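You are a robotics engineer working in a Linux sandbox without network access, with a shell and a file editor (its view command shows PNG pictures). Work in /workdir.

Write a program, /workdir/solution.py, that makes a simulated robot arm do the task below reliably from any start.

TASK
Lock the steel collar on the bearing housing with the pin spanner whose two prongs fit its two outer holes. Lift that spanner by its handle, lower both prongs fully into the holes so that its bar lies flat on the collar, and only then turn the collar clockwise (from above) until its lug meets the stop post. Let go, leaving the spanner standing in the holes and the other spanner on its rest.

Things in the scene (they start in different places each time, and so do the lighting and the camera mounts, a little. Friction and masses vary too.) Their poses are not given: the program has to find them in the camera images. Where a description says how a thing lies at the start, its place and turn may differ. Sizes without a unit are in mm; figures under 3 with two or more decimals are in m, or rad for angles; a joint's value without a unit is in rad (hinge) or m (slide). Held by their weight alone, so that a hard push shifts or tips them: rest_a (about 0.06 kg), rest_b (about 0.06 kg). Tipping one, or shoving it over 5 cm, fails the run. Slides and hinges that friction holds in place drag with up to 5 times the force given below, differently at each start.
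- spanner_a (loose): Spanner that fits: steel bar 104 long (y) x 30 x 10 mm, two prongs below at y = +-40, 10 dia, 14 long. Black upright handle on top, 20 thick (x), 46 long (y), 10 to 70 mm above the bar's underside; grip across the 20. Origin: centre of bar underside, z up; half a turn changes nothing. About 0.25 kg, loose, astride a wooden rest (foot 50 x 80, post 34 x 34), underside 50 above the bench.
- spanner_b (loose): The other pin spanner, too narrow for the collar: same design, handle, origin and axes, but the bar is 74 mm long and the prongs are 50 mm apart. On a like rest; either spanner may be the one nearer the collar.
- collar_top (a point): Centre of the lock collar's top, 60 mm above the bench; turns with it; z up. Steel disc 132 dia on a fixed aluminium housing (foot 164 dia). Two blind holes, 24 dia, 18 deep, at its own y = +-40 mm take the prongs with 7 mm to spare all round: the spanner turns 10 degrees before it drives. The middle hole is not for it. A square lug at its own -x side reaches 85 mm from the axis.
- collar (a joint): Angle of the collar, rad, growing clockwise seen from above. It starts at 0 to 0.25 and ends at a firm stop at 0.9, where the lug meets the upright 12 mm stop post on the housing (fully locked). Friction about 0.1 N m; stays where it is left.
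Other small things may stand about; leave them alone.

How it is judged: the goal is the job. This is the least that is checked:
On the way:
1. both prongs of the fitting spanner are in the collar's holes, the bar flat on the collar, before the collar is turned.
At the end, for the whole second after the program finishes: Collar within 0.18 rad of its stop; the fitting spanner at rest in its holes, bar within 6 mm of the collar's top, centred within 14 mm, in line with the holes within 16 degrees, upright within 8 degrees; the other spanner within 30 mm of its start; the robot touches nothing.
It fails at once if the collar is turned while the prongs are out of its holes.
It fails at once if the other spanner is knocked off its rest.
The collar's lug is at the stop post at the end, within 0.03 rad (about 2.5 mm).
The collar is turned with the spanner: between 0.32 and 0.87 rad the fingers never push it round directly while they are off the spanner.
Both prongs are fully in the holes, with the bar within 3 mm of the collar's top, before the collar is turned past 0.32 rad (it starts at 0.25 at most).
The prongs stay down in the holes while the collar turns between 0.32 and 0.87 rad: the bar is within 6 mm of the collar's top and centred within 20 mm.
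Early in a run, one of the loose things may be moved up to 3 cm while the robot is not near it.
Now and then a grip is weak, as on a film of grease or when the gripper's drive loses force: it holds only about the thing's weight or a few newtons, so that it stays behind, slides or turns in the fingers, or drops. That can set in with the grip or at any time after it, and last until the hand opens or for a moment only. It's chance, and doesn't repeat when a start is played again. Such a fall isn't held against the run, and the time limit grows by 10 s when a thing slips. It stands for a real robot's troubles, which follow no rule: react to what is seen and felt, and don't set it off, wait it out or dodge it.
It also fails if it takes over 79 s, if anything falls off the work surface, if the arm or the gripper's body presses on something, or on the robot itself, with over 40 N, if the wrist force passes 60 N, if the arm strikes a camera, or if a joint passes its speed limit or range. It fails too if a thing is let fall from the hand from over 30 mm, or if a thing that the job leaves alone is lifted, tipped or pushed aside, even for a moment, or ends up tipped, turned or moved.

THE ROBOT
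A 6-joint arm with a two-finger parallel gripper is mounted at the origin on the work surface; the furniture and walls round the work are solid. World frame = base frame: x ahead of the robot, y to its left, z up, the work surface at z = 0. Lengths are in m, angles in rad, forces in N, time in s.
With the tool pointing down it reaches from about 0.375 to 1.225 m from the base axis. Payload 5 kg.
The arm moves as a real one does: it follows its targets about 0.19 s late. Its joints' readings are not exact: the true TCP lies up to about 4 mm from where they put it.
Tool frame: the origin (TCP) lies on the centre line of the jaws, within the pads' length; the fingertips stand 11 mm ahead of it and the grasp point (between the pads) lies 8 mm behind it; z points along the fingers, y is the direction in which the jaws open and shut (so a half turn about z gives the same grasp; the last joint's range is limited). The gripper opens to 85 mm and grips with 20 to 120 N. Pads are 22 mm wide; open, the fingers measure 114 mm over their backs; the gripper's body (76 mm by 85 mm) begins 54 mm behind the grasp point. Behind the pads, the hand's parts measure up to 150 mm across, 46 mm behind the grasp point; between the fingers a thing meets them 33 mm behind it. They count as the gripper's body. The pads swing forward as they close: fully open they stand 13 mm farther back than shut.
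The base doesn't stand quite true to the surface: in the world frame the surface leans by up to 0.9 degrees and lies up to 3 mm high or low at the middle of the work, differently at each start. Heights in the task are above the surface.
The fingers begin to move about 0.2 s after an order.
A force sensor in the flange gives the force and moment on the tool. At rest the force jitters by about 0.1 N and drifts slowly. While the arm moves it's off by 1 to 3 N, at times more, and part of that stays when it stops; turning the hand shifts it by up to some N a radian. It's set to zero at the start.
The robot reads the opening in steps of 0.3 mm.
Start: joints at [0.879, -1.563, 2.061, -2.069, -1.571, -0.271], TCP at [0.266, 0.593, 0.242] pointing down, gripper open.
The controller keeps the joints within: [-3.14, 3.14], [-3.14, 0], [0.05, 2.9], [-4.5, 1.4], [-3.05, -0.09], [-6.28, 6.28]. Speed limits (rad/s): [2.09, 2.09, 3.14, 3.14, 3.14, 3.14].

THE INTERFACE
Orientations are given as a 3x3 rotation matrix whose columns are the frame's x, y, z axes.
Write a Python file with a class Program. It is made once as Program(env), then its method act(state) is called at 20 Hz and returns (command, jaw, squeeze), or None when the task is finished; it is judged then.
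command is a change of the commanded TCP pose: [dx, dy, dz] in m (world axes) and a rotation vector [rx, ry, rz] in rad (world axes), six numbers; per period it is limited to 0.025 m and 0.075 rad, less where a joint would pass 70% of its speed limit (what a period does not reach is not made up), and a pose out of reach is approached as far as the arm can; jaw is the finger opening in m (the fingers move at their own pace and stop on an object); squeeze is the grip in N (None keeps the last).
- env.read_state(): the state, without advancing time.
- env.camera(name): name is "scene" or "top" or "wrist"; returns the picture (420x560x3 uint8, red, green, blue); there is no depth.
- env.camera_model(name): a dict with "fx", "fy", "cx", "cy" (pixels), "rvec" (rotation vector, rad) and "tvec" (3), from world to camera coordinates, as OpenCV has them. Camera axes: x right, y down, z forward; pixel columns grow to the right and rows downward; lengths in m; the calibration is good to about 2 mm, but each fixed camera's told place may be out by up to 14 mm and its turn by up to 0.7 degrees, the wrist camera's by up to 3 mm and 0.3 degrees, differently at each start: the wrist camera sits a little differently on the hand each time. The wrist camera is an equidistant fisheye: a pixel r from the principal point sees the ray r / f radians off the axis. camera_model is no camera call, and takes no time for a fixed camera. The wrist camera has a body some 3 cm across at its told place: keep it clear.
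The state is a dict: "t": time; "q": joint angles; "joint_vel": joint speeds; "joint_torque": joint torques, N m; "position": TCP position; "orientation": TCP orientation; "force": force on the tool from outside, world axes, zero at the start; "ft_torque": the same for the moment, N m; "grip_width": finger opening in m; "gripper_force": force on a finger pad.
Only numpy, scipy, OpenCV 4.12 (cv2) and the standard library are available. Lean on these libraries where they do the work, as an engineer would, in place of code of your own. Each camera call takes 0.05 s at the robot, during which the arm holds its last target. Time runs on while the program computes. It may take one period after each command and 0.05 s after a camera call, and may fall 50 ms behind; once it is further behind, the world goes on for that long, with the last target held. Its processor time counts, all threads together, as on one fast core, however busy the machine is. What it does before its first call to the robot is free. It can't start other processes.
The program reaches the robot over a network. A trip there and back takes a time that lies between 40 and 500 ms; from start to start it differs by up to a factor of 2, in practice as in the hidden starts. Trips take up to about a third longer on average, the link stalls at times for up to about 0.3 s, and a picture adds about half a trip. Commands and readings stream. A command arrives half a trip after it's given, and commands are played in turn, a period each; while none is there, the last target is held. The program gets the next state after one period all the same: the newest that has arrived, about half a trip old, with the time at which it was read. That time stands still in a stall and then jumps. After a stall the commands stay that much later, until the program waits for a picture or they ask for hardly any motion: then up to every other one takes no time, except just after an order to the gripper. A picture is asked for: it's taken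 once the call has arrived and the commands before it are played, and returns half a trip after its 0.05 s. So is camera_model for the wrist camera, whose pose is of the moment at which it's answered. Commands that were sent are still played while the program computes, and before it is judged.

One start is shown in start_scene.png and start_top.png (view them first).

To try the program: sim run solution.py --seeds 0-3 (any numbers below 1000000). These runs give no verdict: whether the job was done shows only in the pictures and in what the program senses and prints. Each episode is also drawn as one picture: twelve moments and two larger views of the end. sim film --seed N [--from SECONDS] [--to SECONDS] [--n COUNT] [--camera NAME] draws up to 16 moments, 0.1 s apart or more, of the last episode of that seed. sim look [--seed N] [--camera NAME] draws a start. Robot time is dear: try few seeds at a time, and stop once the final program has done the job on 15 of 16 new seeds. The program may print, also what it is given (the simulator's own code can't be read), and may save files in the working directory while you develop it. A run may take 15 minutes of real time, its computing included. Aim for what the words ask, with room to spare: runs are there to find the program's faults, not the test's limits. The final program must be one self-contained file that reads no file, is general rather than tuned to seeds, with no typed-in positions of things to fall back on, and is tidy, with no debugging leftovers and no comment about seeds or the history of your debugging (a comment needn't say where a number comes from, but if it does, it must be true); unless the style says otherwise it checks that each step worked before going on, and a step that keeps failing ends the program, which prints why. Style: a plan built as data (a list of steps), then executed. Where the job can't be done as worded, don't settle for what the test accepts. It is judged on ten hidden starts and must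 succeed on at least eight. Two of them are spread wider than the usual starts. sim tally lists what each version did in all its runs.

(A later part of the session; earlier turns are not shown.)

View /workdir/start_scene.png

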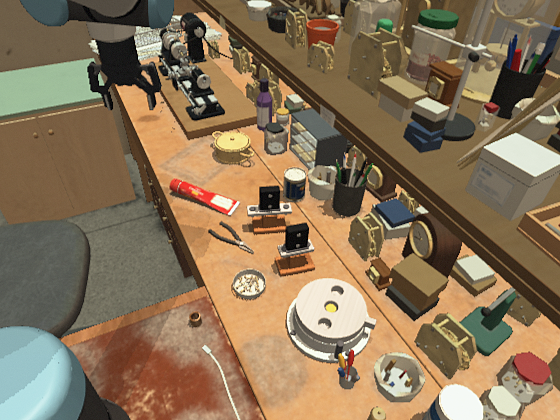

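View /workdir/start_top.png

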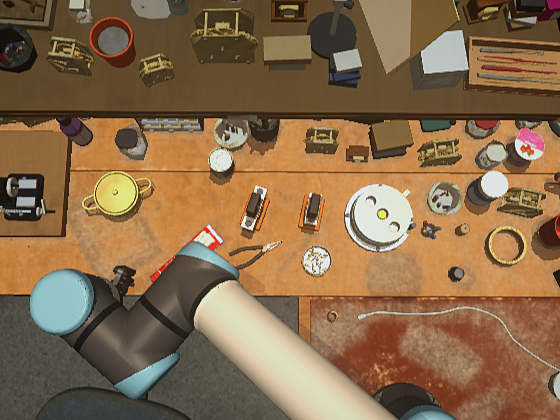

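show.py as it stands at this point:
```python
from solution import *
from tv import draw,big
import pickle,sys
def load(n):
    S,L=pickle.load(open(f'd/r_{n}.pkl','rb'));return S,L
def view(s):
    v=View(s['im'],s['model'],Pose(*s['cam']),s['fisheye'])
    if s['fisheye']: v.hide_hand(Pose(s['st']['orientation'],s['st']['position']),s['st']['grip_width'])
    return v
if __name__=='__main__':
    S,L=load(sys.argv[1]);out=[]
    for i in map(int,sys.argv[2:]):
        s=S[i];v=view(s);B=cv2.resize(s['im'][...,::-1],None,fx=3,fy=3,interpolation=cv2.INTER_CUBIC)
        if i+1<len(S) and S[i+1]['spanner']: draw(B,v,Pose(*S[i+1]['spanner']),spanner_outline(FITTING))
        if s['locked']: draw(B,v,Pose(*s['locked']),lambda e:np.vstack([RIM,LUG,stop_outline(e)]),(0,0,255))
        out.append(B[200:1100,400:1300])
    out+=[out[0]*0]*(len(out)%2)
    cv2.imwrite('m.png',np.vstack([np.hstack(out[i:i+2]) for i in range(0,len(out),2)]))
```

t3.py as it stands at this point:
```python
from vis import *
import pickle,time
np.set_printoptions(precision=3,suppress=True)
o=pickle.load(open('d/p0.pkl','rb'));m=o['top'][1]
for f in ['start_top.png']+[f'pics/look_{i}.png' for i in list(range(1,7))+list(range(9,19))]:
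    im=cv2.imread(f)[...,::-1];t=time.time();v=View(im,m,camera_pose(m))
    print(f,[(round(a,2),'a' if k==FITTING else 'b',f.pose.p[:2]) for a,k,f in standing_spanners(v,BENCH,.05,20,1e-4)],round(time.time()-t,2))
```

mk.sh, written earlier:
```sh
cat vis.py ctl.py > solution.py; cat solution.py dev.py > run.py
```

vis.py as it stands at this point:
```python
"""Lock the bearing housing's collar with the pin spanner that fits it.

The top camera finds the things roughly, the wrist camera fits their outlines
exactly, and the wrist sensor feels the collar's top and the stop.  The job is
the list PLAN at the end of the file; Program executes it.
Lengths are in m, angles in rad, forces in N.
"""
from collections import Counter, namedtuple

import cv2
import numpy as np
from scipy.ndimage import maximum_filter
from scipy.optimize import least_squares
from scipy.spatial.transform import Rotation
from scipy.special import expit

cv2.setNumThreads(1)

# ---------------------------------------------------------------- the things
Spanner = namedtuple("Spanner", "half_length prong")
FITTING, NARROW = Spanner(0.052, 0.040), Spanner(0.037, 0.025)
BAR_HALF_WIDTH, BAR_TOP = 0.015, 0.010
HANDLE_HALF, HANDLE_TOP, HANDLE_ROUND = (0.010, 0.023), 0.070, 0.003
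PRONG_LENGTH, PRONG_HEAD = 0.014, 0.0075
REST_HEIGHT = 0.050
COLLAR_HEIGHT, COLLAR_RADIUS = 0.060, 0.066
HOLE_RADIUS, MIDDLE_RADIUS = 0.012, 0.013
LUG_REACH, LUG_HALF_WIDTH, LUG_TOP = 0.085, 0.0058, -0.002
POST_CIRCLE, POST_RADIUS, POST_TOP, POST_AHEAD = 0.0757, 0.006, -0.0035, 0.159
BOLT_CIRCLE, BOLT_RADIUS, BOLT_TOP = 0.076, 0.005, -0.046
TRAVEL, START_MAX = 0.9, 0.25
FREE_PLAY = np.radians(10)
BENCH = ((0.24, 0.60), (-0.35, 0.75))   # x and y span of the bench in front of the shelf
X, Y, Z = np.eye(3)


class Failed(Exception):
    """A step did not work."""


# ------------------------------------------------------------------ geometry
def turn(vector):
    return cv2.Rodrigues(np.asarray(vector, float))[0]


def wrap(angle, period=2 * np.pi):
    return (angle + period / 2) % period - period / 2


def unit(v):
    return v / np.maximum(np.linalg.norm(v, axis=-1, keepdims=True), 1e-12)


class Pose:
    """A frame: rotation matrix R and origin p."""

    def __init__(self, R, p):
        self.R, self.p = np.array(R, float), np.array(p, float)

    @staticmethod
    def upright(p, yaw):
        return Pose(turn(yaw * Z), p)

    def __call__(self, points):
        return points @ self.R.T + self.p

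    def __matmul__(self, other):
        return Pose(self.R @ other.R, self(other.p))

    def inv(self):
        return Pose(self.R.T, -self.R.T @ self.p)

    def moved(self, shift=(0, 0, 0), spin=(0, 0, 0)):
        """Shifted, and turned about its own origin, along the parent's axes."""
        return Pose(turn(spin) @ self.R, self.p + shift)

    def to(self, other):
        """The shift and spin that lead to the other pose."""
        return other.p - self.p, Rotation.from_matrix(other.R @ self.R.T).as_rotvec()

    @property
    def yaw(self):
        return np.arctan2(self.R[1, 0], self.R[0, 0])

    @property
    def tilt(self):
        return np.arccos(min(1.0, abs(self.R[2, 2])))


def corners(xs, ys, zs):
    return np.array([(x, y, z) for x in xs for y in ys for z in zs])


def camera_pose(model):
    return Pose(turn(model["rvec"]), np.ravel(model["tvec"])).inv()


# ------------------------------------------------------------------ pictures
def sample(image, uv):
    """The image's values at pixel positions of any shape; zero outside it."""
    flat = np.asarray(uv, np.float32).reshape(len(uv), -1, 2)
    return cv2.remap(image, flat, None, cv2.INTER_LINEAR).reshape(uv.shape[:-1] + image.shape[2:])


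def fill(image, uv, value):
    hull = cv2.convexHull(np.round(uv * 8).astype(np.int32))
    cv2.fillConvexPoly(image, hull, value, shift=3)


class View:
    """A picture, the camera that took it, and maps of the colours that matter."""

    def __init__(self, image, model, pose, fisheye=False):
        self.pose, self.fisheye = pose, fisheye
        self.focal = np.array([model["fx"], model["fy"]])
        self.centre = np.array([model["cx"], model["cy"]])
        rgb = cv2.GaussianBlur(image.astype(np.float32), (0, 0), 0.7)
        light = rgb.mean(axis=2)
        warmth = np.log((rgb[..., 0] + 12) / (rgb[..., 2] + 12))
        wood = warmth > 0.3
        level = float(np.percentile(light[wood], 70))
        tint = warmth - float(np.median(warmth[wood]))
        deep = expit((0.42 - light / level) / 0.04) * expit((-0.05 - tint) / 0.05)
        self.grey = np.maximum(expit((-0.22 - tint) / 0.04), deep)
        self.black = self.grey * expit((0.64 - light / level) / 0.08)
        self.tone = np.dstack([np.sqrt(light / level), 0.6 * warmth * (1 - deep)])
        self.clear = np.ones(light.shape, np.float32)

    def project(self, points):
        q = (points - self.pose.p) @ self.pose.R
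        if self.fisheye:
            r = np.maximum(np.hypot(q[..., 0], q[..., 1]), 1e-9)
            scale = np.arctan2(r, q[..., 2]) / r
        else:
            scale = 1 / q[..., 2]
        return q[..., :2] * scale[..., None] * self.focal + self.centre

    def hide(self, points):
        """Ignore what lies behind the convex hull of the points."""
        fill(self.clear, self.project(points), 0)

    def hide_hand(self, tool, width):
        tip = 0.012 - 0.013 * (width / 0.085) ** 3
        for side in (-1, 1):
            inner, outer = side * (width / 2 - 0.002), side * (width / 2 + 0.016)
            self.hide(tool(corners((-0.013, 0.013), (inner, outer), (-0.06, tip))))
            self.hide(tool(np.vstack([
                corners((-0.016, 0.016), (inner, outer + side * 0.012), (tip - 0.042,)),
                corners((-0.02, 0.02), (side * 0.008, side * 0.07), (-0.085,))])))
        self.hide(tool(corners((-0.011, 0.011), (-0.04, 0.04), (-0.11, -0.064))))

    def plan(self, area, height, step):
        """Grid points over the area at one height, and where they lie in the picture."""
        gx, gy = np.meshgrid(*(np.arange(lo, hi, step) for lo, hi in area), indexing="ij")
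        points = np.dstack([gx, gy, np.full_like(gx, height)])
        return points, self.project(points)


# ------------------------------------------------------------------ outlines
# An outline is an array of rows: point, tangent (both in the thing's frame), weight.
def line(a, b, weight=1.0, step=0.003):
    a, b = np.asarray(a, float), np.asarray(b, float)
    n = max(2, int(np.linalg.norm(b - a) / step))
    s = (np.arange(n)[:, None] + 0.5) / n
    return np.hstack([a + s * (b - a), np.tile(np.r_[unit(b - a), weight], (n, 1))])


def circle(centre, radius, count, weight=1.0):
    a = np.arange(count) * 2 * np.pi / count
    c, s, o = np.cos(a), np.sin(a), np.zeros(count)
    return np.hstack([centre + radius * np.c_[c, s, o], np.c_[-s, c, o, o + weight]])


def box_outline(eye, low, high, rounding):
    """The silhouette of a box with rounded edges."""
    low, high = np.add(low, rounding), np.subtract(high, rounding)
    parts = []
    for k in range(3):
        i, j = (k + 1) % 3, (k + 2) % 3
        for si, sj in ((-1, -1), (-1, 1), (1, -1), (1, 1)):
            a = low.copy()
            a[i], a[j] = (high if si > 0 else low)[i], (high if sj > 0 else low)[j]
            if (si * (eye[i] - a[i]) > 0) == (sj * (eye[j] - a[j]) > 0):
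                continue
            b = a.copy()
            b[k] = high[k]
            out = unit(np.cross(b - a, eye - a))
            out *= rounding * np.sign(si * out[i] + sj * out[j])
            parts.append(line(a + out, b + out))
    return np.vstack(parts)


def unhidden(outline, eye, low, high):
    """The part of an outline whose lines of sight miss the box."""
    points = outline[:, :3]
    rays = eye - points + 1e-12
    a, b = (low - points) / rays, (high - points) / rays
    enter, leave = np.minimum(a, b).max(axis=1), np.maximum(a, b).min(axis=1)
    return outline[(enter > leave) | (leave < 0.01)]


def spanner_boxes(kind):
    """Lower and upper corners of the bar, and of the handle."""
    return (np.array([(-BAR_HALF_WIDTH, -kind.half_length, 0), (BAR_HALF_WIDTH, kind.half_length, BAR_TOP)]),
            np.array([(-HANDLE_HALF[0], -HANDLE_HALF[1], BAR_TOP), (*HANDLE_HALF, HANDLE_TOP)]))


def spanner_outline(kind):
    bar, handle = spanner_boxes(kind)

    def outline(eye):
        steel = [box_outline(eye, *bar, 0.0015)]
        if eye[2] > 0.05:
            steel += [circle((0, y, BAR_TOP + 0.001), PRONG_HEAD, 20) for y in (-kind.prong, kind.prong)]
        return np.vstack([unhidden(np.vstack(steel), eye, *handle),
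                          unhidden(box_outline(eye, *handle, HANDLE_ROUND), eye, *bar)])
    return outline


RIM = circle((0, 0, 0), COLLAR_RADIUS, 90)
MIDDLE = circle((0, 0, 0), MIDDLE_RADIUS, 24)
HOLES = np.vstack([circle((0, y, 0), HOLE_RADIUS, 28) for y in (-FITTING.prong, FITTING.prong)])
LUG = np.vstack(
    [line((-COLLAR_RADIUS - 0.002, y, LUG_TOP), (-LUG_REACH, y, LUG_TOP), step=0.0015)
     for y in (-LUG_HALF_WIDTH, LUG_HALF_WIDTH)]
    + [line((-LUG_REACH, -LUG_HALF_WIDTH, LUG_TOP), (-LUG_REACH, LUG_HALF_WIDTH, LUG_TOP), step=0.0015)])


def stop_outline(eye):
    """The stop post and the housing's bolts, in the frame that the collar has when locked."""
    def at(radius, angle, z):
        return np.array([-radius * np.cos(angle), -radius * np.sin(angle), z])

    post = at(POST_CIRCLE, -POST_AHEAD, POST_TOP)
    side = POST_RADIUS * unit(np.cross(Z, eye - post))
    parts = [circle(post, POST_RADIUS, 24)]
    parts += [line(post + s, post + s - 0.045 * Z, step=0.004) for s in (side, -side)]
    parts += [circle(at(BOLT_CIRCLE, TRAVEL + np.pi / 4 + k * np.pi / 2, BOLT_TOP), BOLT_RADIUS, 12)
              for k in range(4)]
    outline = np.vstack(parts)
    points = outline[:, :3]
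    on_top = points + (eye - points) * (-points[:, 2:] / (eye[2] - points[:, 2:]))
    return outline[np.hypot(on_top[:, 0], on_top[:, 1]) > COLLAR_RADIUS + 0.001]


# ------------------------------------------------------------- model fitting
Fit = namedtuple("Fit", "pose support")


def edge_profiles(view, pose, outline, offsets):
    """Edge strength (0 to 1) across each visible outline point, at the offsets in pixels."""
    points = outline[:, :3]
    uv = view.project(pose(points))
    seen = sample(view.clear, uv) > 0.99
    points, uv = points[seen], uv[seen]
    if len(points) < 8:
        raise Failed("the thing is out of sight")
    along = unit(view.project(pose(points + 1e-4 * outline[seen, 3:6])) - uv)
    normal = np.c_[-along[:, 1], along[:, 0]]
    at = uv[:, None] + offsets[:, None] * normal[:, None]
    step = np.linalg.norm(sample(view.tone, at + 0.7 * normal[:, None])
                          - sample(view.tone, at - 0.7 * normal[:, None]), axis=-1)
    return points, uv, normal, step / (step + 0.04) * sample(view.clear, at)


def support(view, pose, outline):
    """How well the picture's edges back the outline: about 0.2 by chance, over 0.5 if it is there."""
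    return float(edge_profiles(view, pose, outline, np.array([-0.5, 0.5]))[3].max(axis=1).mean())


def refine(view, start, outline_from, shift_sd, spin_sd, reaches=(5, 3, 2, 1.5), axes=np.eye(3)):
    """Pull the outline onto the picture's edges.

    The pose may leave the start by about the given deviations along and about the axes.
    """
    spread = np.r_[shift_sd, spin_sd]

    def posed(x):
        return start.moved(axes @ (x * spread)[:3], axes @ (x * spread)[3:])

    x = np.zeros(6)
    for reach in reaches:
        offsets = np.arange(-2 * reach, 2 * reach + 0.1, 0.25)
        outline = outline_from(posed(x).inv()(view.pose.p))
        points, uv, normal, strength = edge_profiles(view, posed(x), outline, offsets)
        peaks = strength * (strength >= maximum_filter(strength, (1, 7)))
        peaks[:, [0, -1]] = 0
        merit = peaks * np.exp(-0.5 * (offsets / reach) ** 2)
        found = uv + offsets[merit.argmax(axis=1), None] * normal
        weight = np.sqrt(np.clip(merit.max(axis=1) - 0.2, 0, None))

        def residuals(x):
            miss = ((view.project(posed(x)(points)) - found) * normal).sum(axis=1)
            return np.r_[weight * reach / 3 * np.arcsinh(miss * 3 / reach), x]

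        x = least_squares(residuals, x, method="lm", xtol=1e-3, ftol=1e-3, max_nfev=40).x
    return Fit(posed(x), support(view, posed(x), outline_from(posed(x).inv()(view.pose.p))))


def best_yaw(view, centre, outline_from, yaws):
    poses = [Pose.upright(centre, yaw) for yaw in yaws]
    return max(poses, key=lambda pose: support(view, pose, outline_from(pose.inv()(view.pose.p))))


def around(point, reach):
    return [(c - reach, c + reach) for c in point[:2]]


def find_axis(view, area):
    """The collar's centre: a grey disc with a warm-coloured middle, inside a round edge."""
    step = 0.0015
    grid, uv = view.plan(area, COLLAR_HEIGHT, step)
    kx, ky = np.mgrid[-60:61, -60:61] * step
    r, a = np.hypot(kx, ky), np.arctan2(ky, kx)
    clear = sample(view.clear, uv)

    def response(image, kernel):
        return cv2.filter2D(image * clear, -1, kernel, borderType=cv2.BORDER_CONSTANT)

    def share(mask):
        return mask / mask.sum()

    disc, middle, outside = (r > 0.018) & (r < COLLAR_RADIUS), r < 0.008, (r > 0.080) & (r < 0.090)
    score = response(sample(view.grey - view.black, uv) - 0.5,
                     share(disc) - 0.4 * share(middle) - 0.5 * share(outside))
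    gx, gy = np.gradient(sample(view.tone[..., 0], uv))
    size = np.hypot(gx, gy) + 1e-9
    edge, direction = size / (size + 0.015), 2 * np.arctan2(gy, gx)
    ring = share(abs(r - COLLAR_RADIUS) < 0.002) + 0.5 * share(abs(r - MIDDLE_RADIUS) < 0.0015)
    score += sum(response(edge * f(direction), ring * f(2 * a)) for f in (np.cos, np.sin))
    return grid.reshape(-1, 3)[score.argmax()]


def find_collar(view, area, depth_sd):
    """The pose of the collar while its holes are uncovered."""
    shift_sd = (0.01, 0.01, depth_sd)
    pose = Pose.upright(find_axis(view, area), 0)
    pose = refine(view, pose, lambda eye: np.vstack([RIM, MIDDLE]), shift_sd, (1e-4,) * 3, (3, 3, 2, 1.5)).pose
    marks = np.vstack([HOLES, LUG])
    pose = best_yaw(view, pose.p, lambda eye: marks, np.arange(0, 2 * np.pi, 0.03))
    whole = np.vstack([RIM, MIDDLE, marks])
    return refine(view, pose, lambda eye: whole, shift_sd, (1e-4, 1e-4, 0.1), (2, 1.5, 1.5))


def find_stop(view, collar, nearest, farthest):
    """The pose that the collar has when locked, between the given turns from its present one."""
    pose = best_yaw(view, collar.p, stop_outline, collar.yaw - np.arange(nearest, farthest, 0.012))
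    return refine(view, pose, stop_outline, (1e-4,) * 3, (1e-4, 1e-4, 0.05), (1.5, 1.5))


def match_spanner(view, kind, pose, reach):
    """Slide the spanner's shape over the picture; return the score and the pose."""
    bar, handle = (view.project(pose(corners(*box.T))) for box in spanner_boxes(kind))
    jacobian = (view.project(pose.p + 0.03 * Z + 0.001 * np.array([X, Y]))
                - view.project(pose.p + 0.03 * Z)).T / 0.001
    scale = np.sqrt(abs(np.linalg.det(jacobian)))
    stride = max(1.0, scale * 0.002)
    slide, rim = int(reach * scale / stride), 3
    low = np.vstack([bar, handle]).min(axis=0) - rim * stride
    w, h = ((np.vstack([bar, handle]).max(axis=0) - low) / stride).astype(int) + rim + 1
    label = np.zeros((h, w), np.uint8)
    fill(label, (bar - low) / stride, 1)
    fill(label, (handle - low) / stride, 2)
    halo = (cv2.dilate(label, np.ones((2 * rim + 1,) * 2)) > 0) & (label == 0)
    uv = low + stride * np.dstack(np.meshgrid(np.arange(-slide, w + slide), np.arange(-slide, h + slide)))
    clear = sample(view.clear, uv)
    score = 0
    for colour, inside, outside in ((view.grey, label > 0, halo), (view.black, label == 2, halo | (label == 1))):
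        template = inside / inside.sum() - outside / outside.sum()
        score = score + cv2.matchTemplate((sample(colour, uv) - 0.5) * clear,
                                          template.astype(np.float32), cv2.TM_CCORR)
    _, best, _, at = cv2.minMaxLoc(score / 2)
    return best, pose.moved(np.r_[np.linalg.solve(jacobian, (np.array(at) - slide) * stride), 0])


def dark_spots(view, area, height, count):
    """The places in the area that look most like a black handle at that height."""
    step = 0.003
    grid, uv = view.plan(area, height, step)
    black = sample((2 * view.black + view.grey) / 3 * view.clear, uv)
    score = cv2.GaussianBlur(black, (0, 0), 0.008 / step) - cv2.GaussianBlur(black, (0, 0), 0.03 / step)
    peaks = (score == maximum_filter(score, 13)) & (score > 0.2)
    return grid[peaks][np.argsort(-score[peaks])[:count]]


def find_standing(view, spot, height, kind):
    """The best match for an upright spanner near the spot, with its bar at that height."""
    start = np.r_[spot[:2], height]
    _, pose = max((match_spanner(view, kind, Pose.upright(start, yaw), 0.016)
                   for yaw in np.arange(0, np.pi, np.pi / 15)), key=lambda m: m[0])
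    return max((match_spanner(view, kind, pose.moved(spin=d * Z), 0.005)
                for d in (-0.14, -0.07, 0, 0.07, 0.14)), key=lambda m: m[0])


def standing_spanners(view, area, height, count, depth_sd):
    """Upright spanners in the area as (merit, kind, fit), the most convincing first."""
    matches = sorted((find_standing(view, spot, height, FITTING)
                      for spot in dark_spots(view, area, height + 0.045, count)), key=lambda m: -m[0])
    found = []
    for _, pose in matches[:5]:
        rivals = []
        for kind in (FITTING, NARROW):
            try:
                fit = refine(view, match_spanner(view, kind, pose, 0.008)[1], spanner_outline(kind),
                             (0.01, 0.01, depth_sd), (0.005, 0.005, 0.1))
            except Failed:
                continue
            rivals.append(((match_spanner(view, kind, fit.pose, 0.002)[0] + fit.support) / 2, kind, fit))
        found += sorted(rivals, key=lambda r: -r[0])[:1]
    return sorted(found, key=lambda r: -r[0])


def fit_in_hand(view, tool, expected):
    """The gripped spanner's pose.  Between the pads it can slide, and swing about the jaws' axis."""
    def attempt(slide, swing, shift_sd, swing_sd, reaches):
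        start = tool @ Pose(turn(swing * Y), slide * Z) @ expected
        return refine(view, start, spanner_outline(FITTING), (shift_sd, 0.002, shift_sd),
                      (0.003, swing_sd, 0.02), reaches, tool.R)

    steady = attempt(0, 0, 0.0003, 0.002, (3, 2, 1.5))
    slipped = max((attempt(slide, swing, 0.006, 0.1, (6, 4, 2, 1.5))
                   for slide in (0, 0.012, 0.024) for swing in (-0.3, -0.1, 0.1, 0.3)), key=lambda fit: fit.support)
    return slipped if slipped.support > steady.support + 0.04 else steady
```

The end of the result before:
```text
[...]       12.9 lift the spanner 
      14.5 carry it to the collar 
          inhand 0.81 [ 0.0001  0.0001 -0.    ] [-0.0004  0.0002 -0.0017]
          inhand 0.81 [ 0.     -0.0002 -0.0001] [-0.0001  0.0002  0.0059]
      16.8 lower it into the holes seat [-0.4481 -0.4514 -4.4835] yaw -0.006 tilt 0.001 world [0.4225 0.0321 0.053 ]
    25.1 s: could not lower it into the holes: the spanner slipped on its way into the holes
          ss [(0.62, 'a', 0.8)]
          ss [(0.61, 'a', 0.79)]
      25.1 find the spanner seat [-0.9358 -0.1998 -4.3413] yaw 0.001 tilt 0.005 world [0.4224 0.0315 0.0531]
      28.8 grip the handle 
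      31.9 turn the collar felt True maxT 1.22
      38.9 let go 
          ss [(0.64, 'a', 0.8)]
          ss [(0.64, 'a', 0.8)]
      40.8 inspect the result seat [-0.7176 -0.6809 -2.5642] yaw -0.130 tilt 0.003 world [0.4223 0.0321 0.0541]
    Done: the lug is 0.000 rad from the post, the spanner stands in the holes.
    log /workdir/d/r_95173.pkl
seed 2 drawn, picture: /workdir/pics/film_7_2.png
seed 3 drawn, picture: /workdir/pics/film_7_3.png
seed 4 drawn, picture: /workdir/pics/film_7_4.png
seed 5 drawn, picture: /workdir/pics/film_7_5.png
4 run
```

```bash
cd /workdir; python3 -c "
from show import *
out=[]
for n,i in ((86795,5),(86795,7),(4456,7),(95173,7),(86795,3),(97957,7)):
    S,L=load(n);s=S[i];v=view(s);sl=np.s_[90:370,150:450]
    out.append(np.hstack([s['im'][sl][...,::-1],(np.dstack([v.grey-v.black,v.grey-v.black,v.black])*255*(.5+.5*v.clear[...,None]))[sl].astype('u1')]))
cv2.imwrite('m.png',cv2.resize(np.hstack([np.vstack(out[:3]),np.vstack(out[3:])]),None,fx=1.6,fy=1.6,interpolation=cv2.INTER_CUBIC))
S,L=load(95173)
for st,p,y in L[::3]:
  if 22<st['t']<25: print(round(st['t'],2),round(st['position'][2]*1e3,2),round(p[2]*1e3,2),st['force'].round(1))
"
```

View /workdir/m.png

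```text
22.01 99.57 98.63 [ 0.5 -4.9 -2.9]
22.16 99.27 98.34 [ 0.4 -4.5 -3. ]
22.31 98.97 98.04 [ 0.7 -4.4 -3. ]
22.46 98.68 97.75 [ 0.5 -4.8 -2.5]
22.61 98.4 97.45 [ 0.  -4.3 -2.9]
22.76 98.1 97.15 [ 0.2 -4.7 -2.7]
22.91 97.81 96.86 [ 0.  -4.5 -3.1]
23.04 97.54 96.56 [ 0.2 -4.4 -3.2]
23.2 97.23 96.26 [-0.3 -4.8 -3.2]
23.35 96.94 95.97 [-0.5 -4.8 -3. ]
23.51 96.62 95.67 [-0.1 -4.9 -2.8]
23.66 96.33 95.37 [-0.2 -4.9 -3. ]
23.8 96.04 95.08 [-0.3 -5.3 -2.9]
23.95 95.75 94.78 [-0.7 -5.3 -2.9]
24.1 95.46 94.51 [-0.7 -5.5 -3.2]
24.25 95.19 94.49 [-0.7 -5.3 -1.3]
24.4 95.07 94.49 [-1.7 -5.   1.6]
24.56 94.98 94.49 [-2.  -5.2  5.9]
```

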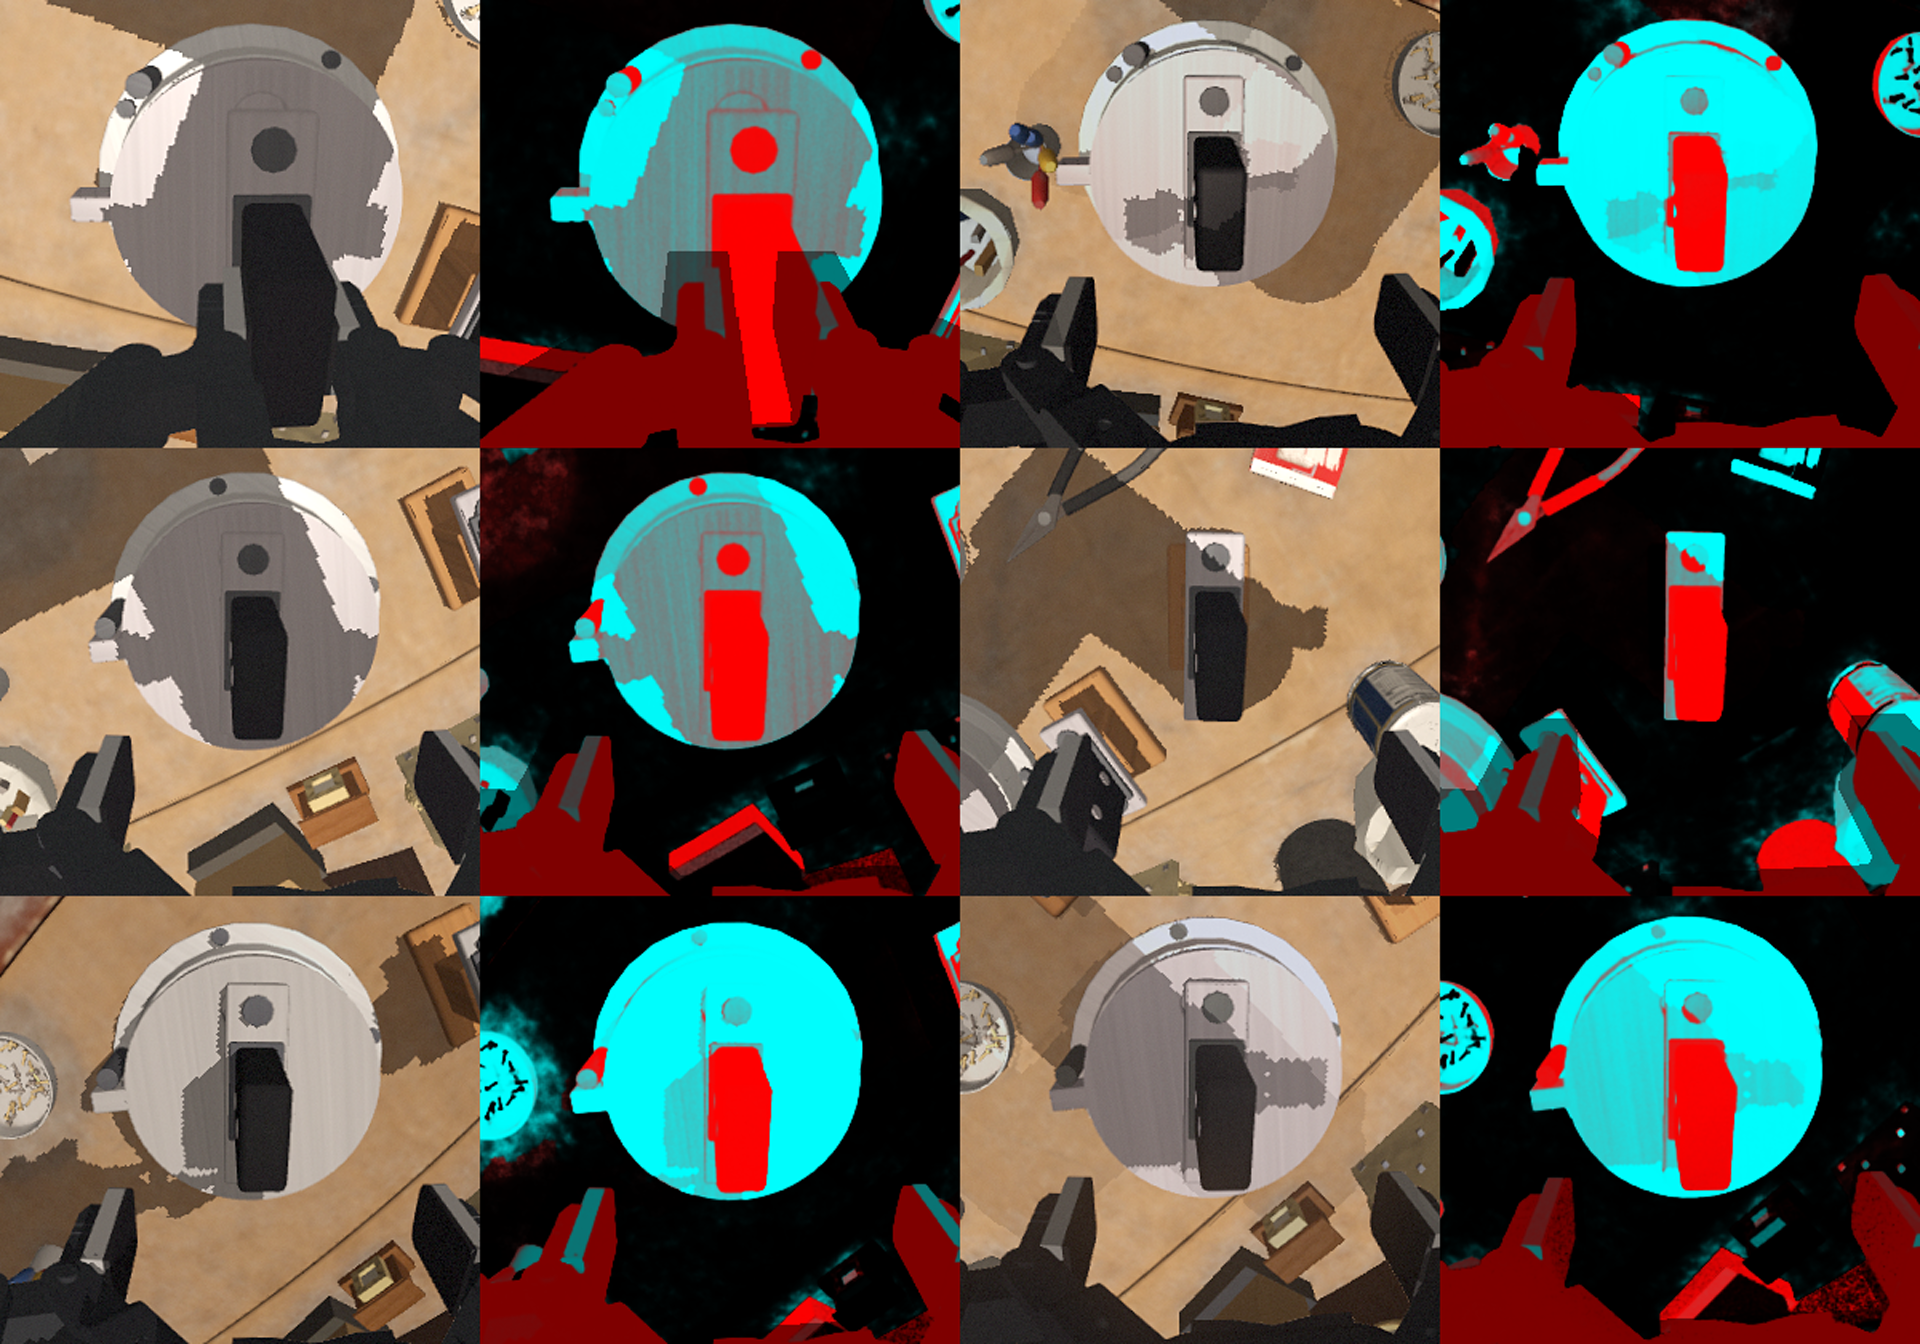

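```bash
cd /workdir; cat > cal2.py <<'E'
from show import *
from scipy.optimize import minimize
import glob
np.set_printoptions(precision=4,suppress=True)
D=[]
def mk(x):
    hx,hy,ht,hb,hr,px,py,pt,hr2,hz,bx,by,br=x/1e3
    def of(eye):
        H=np.array([(-hx,-hy,hb),(hx,hy,ht)]);B=np.array([(-bx,-by,0),(bx,by,.01)]);P=np.array([(-px,-py,.01),(px,py,pt)])
        st=[box_outline(eye,*B,br),box_outline(eye,*P,.0003)]+[circle((0,y,hz),hr2,20) for y in(-.04,.04)]
        return np.vstack([unhidden(np.vstack(st),eye,*H),box_outline(eye,*H,hr)])
    return of
x0=np.array([10,23,70,11,3,13,26,12,7.5,11,15,52,1.5])
for n in (1319,4456,86795,97957,95173):
    S,L=load(n)
    for i,s in enumerate(S):
        if i>=6 and i<9:
            v=view(s);c=refine(v,Pose(*s['collar']),lambda e:RIM,(.002,.002,.003),(1e-4,)*3,(3,2,1.5)).pose
            sp=Pose(*s['spanner']) if n!=1319 or i<7 else Pose.upright(c.p,1.3)
            z=s['collar'][1][2]+(.0005 if i==6 else 0)
            sp=Pose.upright(np.r_[sp.p[:2],z],sp.yaw)
            f=refine(v,sp,mk(x0),(.003,.003,1e-5),(.003,.003,.05));D.append([v,f.pose]);print(n,i,round((c.p[2]-z)*1e3,1),f.support)
x=x0.copy()
for it in range(3):
    def cost(x):
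        of=mk(x);return -np.mean([edge_profiles(v,p,of(p.inv()(v.pose.p)),np.array([-.3,0,.3]))[3].mean() for v,p in D])
    for k in range(len(x)):
        ds=np.arange(-1.5,1.51,.25);c=[cost(x+d*np.eye(len(x))[k]) if x[k]+d>0 else 0 for d in ds];x[k]+=ds[np.argmin(c)]
    for d in D: d[1]=refine(d[0],d[1],mk(x),(.003,.003,1e-5),(.002,.002,.05),(2,1.5)).pose
    print(x,cost(x))
    print(np.array([(refine(v,p,mk(x),(.005,.005,.005),(.005,.005,.05)).pose.p-p.p)[2]*1e3 for v,p in D]).round(1))
print(np.array([(refine(v,p,mk(x0),(.005,.005,.005),(.005,.005,.05)).pose.p-p.p)[2]*1e3 for v,p in D]).round(1))
out=[]
for k,(n,i) in zip((0,1,5,6),((1319,6),(1319,7),(86795,7),(86795,8))):
    pass
S,L=load(1319)
for k in (0,1):
    B=cv2.resize(S[6+k]['im'][...,::-1],None,fx=5,fy=5,interpolation=cv2.INTER_CUBIC);draw(B,D[k][0],D[k][1],mk(x),k=5);out.append(B[600:1900,1200:1900])
cv2.imwrite('m.png',np.hstack(out))
E
python3 cal2.py
```

View /workdir/m.png

```text
1319 6 -0.3 0.6638299822807312
1319 7 1.2 0.6493922472000122
4456 6 -1.1 0.7254345417022705
4456 7 0.7 0.7443997859954834
86795 6 -0.8 0.5553322434425354
86795 7 0.8 0.6161399483680725
86795 8 0.2 0.6107848286628723
97957 6 -1.7 0.6909699440002441
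97957 7 -1.0 0.7305692434310913
95173 6 -2.7 0.8078199028968811
95173 7 0.4 0.7861267328262329
95173 8 -0.8 0.7882266640663147
[ 9.75 23.25 68.5  10.25  3.   13.   25.   11.5   7.25 10.   13.5  50.75
  1.75] -0.7003625
[ 2.3  2.   0.7 -0.3  0.9 -0.8 -1.6  0.8  0.2  0.1 -3.  -1.7]
[ 9.75 23.   68.75 10.25  2.25 13.   25.   11.5   7.5   9.75 13.25 50.75
  1.5 ] -0.70928174
[ 1.2  1.1 -0.7 -1.2 -0.8 -1.9 -2.5 -0.3 -0.7 -1.3 -3.7 -2.6]
[ 9.75 22.75 68.75 10.    2.25 13.   25.25 11.5   7.5   9.75 13.25 50.75
  1.5 ] -0.7124371
[ 1.7  1.8  0.1 -0.7 -0.3 -1.2 -1.9  0.  -0.3 -0.8 -3.2 -2.1]
[ 1.8 -0.6 -1.8 -2.7 -0.9 -2.9 -3.2 -0.1 -1.2 -2.  -3.9 -3.4]
```

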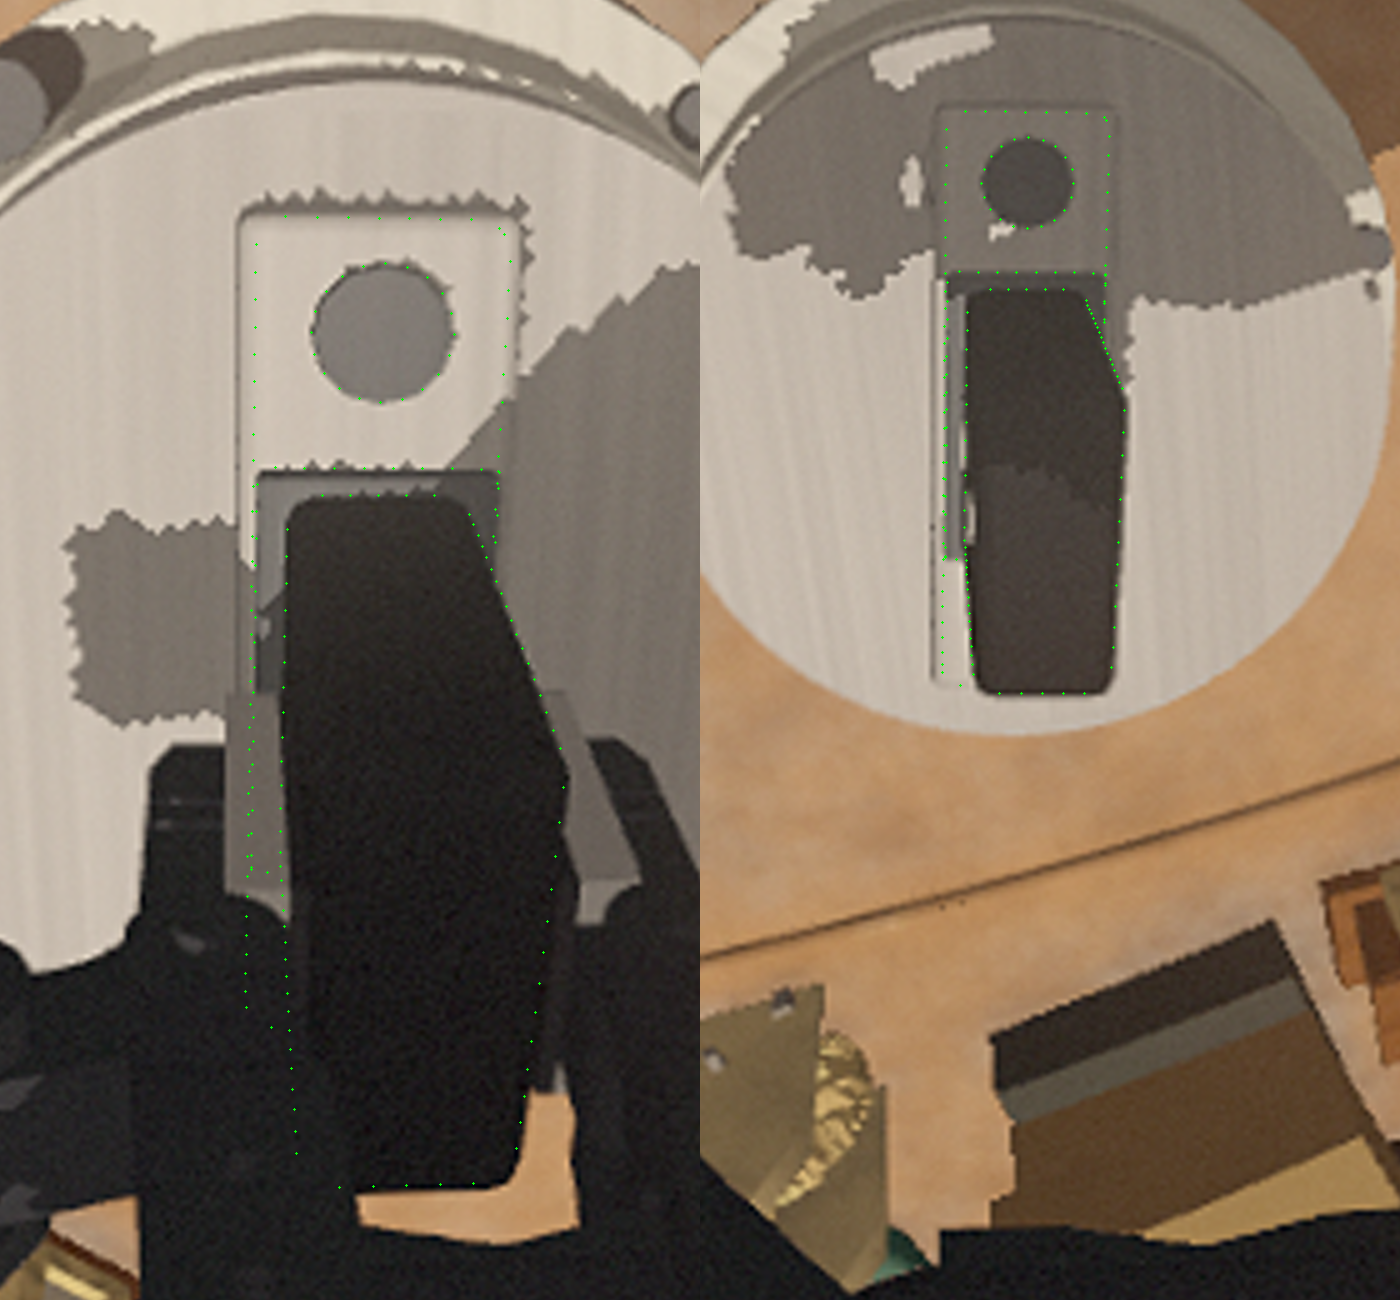

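```bash
cd /workdir; python3 - <<'E'
s=open('vis.py').read()
def rep(a,b):
    global s
    assert a in s,a
    s=s.replace(a,b)
rep('''PRONG_LENGTH, PRONG_HEAD''','''PLATE = np.array([(-0.013, -0.0252, BAR_TOP), (0.013, 0.0252, 0.0115)])    # dark plate under the handle
EDGE_BIAS = 0.0003      # the black handle's edges are found this far inside it
PRONG_LENGTH, PRONG_HEAD''')
rep('''        steel = [box_outline(eye, *bar, 0.0015)]
        if eye[2] > 0.05:
            steel += [circle((0, y, BAR_TOP + 0.001), PRONG_HEAD, 20) for y in (-kind.prong, kind.prong)]
        return np.vstack([unhidden(np.vstack(steel), eye, *handle),
                          unhidden(box_outline(eye, *handle, HANDLE_ROUND), eye, *bar)])
''','''        steel = [box_outline(eye, *bar, 0.0015)]
        if eye[2] > 0.4 * np.linalg.norm(eye):
            heads = np.vstack([circle((0, y, BAR_TOP), PRONG_HEAD, 24) for y in (-kind.prong, kind.prong)])
            steel += [box_outline(eye, *PLATE, 0.0003), unhidden(heads, eye, *PLATE)]
        black = box_outline(eye, handle[0] + EDGE_BIAS, handle[1] - EDGE_BIAS, HANDLE_ROUND)
        return np.vstack([unhidden(np.vstack(steel), eye, *handle), unhidden(black, eye, *bar)])
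''')
rep("expit((0.64 - light / level) / 0.08)","expit(((0.46 if fisheye else 0.64) - light / level) / 0.08)")
# outlines carry no weights
rep("point, tangent (both in the thing's frame), weight.","point and tangent, in the thing's frame.")
rep("def line(a, b, weight=1.0, step=0.003)","def line(a, b, step=0.003)")
rep("np.tile(np.r_[unit(b - a), weight], (n, 1))","np.tile(unit(b - a), (n, 1))")
rep("def circle(centre, radius, count, weight=1.0)","def circle(centre, radius, count)")
rep("np.c_[-s, c, o, o + weight]","np.c_[-s, c, o]")
rep("outline[seen, 3:6]","outline[seen, 3:]")
open('vis.py','w').write(s)
E
sh mk.sh; python3 t3.py | cut -c1-170; cat > t4.py <<'E'
from show import *
np.set_printoptions(precision=1,suppress=True)
for n in (1319,4456,86795,97957,95173):
    S,L=load(n)
    for i,s in enumerate(S):
        if i>=3 and s['st']['grip_width']>.08 and i<10:
            v=view(s);c=Pose(*s['collar'])
            if i==3: near=s['st']['position'];hs=[-.01]
            else: near=c.p;hs=[0,.014]
            for h in hs: print(n,i,h,[(round(m,2),'ab'[k is NARROW],round(f.support,2),(f.pose.p-c.p)*1e3) for m,k,f in standing_spanners(v,around(near,.05),c.p[2]+h,4,.005)][:2])
        elif s['in_hand']:
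            v=view(s);t=Pose(s['st']['orientation'],s['st']['position']);e=Pose(*s['in_hand']);f=fit_in_hand(v,t,e)
            print('   hand',round(f.support,2),e.to(t.inv()@f.pose)[0]*1e3,end=' | ')
            for sl,sw in((-.006,0),(-.012,.1),(-.025,-.2),(0,.25)):
                f=fit_in_hand(v,t,Pose(turn(sw*Y),sl*Z)@e);a,b=e.to(t.inv()@f.pose);print(round(f.support,2),a[[0,2]]*1e3,round(b[1],2),end='; ')
            print()
E
python3 t4.py
```

```text
start_top.png [(0.75, 'b', array([0.44 , 0.214])), (0.74, 'a', array([0.446, 0.346])), (0.63, 'b', array([0.601, 0.628])), (0.58, 'b', array([0.616, 0.74 ])), (0.52, 'b',
pics/look_1.png [(0.86, 'a', array([0.488, 0.314])), (0.86, 'b', array([0.469, 0.21 ])), (0.55, 'b', array([ 0.513, -0.149])), (0.54, 'b', array([0.622, 0.647])), (0.53, 
pics/look_2.png [(0.86, 'b', array([0.479, 0.283])), (0.85, 'a', array([0.479, 0.388])), (0.64, 'b', array([0.616, 0.632])), (0.51, 'b', array([0.601, 0.037])), (0.4, 'a'
pics/look_3.png [(0.85, 'a', array([0.456, 0.348])), (0.84, 'b', array([0.491, 0.246])), (0.63, 'b', array([0.621, 0.628])), (0.53, 'b', array([0.314, 0.627])), (0.5, 'b'
pics/look_4.png [(0.88, 'a', array([0.457, 0.314])), (0.86, 'b', array([0.299, 0.18 ])), (0.65, 'b', array([0.59 , 0.649])), (0.61, 'b', array([0.6  , 0.757])), (0.61, 'b
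pics/look_5.png [(0.85, 'a', array([0.515, 0.325])), (0.85, 'b', array([0.496, 0.517])), (0.65, 'b', array([0.605, 0.63 ])), (0.61, 'b', array([0.617, 0.74 ])), (0.57, 'b
pics/look_6.png [(0.83, 'a', array([0.488, 0.27 ])), (0.81, 'b', array([0.488, 0.392])), (0.53, 'b', array([0.62 , 0.628])), (0.53, 'b', array([ 0.485, -0.147])), (0.43, 
pics/look_9.png [(0.88, 'a', array([0.492, 0.393])), (0.87, 'b', array([0.452, 0.258])), (0.58, 'b', array([ 0.508, -0.133])), (0.52, 'b', array([0.314, 0.66 ])), (0.48, 
pics/look_10.png [(0.87, 'a', array([0.453, 0.271])), (0.86, 'b', array([0.442, 0.362])), (0.65, 'b', array([0.602, 0.64 ])), (0.6, 'b', array([0.616, 0.752])), (0.56, 'b
pics/look_11.png [(0.86, 'a', array([0.412, 0.197])), (0.86, 'b', array([0.458, 0.367])), (0.64, 'b', array([0.621, 0.611])), (0.56, 'b', array([ 0.478, -0.167])), (0.5, 
pics/look_12.png [(0.86, 'a', array([0.498, 0.324])), (0.84, 'b', array([0.46 , 0.245])), (0.62, 'b', array([0.615, 0.655])), (0.5, 'b', array([ 0.313, -0.312])), (0.5, '
pics/look_13.png [(0.89, 'a', array([0.422, 0.213])), (0.87, 'b', array([0.477, 0.345])), (0.63, 'b', array([0.603, 0.626])), (0.54, 'b', array([0.609, 0.318])), (0.54, '
pics/look_14.png [(0.87, 'a', array([0.412, 0.286])), (0.86, 'b', array([0.538, 0.333])), (0.56, 'b', array([ 0.471, -0.141])), (0.5, 'b', array([0.575, 0.04 ])), (0.5, '
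pics/look_15.png [(0.86, 'a', array([0.492, 0.261])), (0.85, 'b', array([0.465, 0.368])), (0.53, 'b', array([0.619, 0.627])), (0.51, 'b', array([ 0.518, -0.17 ])), (0.5, 
pics/look_16.png [(0.88, 'b', array([0.409, 0.344])), (0.87, 'a', array([0.487, 0.247])), (0.63, 'b', array([0.597, 0.636])), (0.55, 'b', array([0.613, 0.328])), (0.51, '
pics/look_17.png [(0.81, 'a', array([0.452, 0.331])), (0.8, 'b', array([0.565, 0.519])), (0.55, 'b', array([ 0.488, -0.168])), (0.54, 'b', array([0.612, 0.63 ])), (0.53, 
pics/look_18.png [(0.87, 'a', array([0.477, 0.35 ])), (0.85, 'b', array([0.488, 0.235])), (0.63, 'b', array([0.622, 0.622])), (0.56, 'b', array([ 0.488, -0.158])), (0.51,
1319 3 -0.01 [(0.64, 'a', 0.8, array([ 44.9, 266.6, -10.7]))]
   hand 0.77 [ 0.  -0.1 -0.1] | 0.77 [ 0.5 -1.1] 0.01; 0.77 [ 0.5 -1.7] -0.0; 0.77 [-0.2 -0.4] -0.01; 0.77 [ 0.3 -0.8] -0.0; 
   hand 0.7 [-0.1  0.2 -0.1] | 0.72 [-0.6 -1.7] -0.04; 0.71 [-0.4 -0.9] -0.03; 0.71 [-1.  0.] -0.03; 0.71 [-0.5 -1. ] -0.03; 
   hand 0.69 [ 0.  -0.  -0.1] | 0.7 [-0.  -3.3] -0.05; 0.7 [ 0.2 -3.2] -0.03; 0.62 [-0.4 -5.2] -0.04; 0.7 [ 0.7 -2.4] -0.01; 
1319 7 0 [(0.47, 'a', 0.67, array([-1.1, -0.1,  2.2])), (0.47, 'a', 0.67, array([-1.1, -0.1,  2.1]))]
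1319 7 0.014 [(0.47, 'a', 0.67, array([-1.8,  0. ,  5.2])), (0.46, 'a', 0.66, array([-2.1,  0.1,  7. ]))]
4456 3 -0.01 [(0.83, 'a', 0.84, array([ 60.3, 240.5, -10.8])), (0.38, 'b', 0.46, array([129.7, 278.1, -13. ]))]
   hand 0.83 [-0.   0.2 -0.2] | 0.83 [ 1.  -3.9] -0.0; 0.83 [ 0.8 -3.4] -0.01; 0.79 [-0.9 -4.6] -0.06; 0.83 [ 1.1 -3.8] 0.0; 
   hand 0.76 [-0.1 -0.1 -0.1] | 0.77 [-1.7  0.3] -0.06; 0.77 [-1.8  0.5] -0.07; 0.57 [-4.9  1.8] -0.1; 0.77 [-1.8  1. ] -0.06; 
   hand 0.75 [-0.1  0.1 -0.1] | 0.76 [-1.7  0.6] -0.06; 0.77 [-1.6 -0.3] -0.07; 0.56 [-3.8 -3.5] -0.1; 0.77 [-1.6  0.3] -0.06; 
4456 7 0 [(0.6, 'a', 0.75, array([-0.5,  0.4, -0.7]))]
4456 7 0.014 [(0.59, 'a', 0.74, array([-1. ,  0.7,  2.3]))]
86795 3 -0.01 [(0.82, 'a', 0.82, array([ -8.8, 245.3, -11.1]))]
   hand 0.79 [ 0.   1.  -0.1] | 0.79 [-0.4 -3.8] -0.07; 0.79 [-0.5 -3.5] -0.07; 0.52 [-6.7 -2.7] 0.02; 0.79 [-0.4 -3.2] -0.06; 
   hand 0.6 [-0.1  0.1 -0.1] | 0.6 [-0.6 -1.8] -0.05; 0.6 [-0.5 -2.4] -0.05; 0.6 [-0.7 -1.7] -0.05; 0.6 [ 0.4 -3.4] -0.02; 
   hand 0.59 [-0.1  0.1 -0.1] | 0.59 [-0.8 -1.2] -0.05; 0.59 [-0.7 -2.2] -0.06; 0.52 [-1.7 -3.8] -0.08; 0.59 [-0.4 -2.4] -0.04; 
86795 7 0 [(0.53, 'a', 0.62, array([-0.5, -0.5, -1.1]))]
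86795 7 0.014 [(0.52, 'a', 0.62, array([-1.3, -0.3,  2.8]))]
86795 8 0 [(0.52, 'a', 0.63, array([-0.4, -1. , -1.8]))]
86795 8 0.014 [(0.53, 'a', 0.62, array([-1. , -0.8,  1.5]))]
86795 9 0 [(0.52, 'a', 0.63, array([-0.4, -1. , -1.8]))]
86795 9 0.014 [(0.53, 'a', 0.62, array([-1. , -0.8,  1.6]))]
97957 3 -0.01 [(0.78, 'a', 0.82, array([  2.1, 162.3, -11.8]))]
   hand 0.81 [ 0.1 -0.5 -0. ] | 0.81 [ 0.3 -1.7] -0.01; 0.81 [ 0.3 -1.3] -0.01; 0.59 [-2.8 -2.9] -0.08; 0.81 [ 0.3 -1.2] -0.01; 
   hand 0.73 [-0.   0.  -0.1] | 0.73 [ 0.4 -1.9] -0.0; 0.73 [ 0.6 -2. ] 0.0; 0.64 [-0.8 -4.1] -0.04; 0.73 [ 0.5 -2.1] 0.0; 
   hand 0.72 [-0.1  0.1 -0.1] | 0.68 [ 0.7 -5.8] -0.0; 0.71 [ 0.6 -2.9] 0.0; 0.65 [-0.9 -4.2] -0.05; 0.72 [ 0.4 -2.2] 0.0; 
97957 7 0 [(0.58, 'a', 0.74, array([-0.4,  0.1,  0.9]))]
97957 7 0.014 [(0.55, 'b', 0.67, array([-2.1,  1.5,  7.5]))]
95173 3 -0.01 [(0.83, 'a', 0.85, array([130.6, 283.8, -11.1]))]
   hand 0.84 [ 0.2  0.4 -0.1] | 0.84 [ 0.7 -3.2] -0.01; 0.84 [ 0.8 -2.8] -0.01; 0.62 [-2.8 -5.7] -0.11; 0.84 [ 0.7 -2.9] -0.01; 
   hand 0.82 [ 0.   0.1 -0.1] | 0.81 [ 0.8 -3.4] -0.0; 0.81 [ 0.7 -3.3] -0.0; 0.57 [-2.9 -6.1] -0.09; 0.81 [ 0.6 -2.7] -0.0; 
   hand 0.82 [-0.1 -0.1 -0.2] | 0.82 [ 0.3 -2.8] -0.01; 0.82 [ 0.6 -4. ] -0.01; 0.78 [-0.7 -5. ] -0.04; 0.82 [ 0.4 -3.4] -0.01; 
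95173 7 0 [(0.61, 'a', 0.8, array([ 0.1, -1. , -2.4]))]
95173 7 0.014 [(0.6, 'a', 0.79, array([-0.1, -1.1, -0.4]))]
95173 8 0 [(0.64, 'a', 0.8, array([ 0.3, -0.1, -1.7]))]
95173 8 0.014 [(0.64, 'a', 0.8, array([ 0. , -0. , -0.7]))]
```

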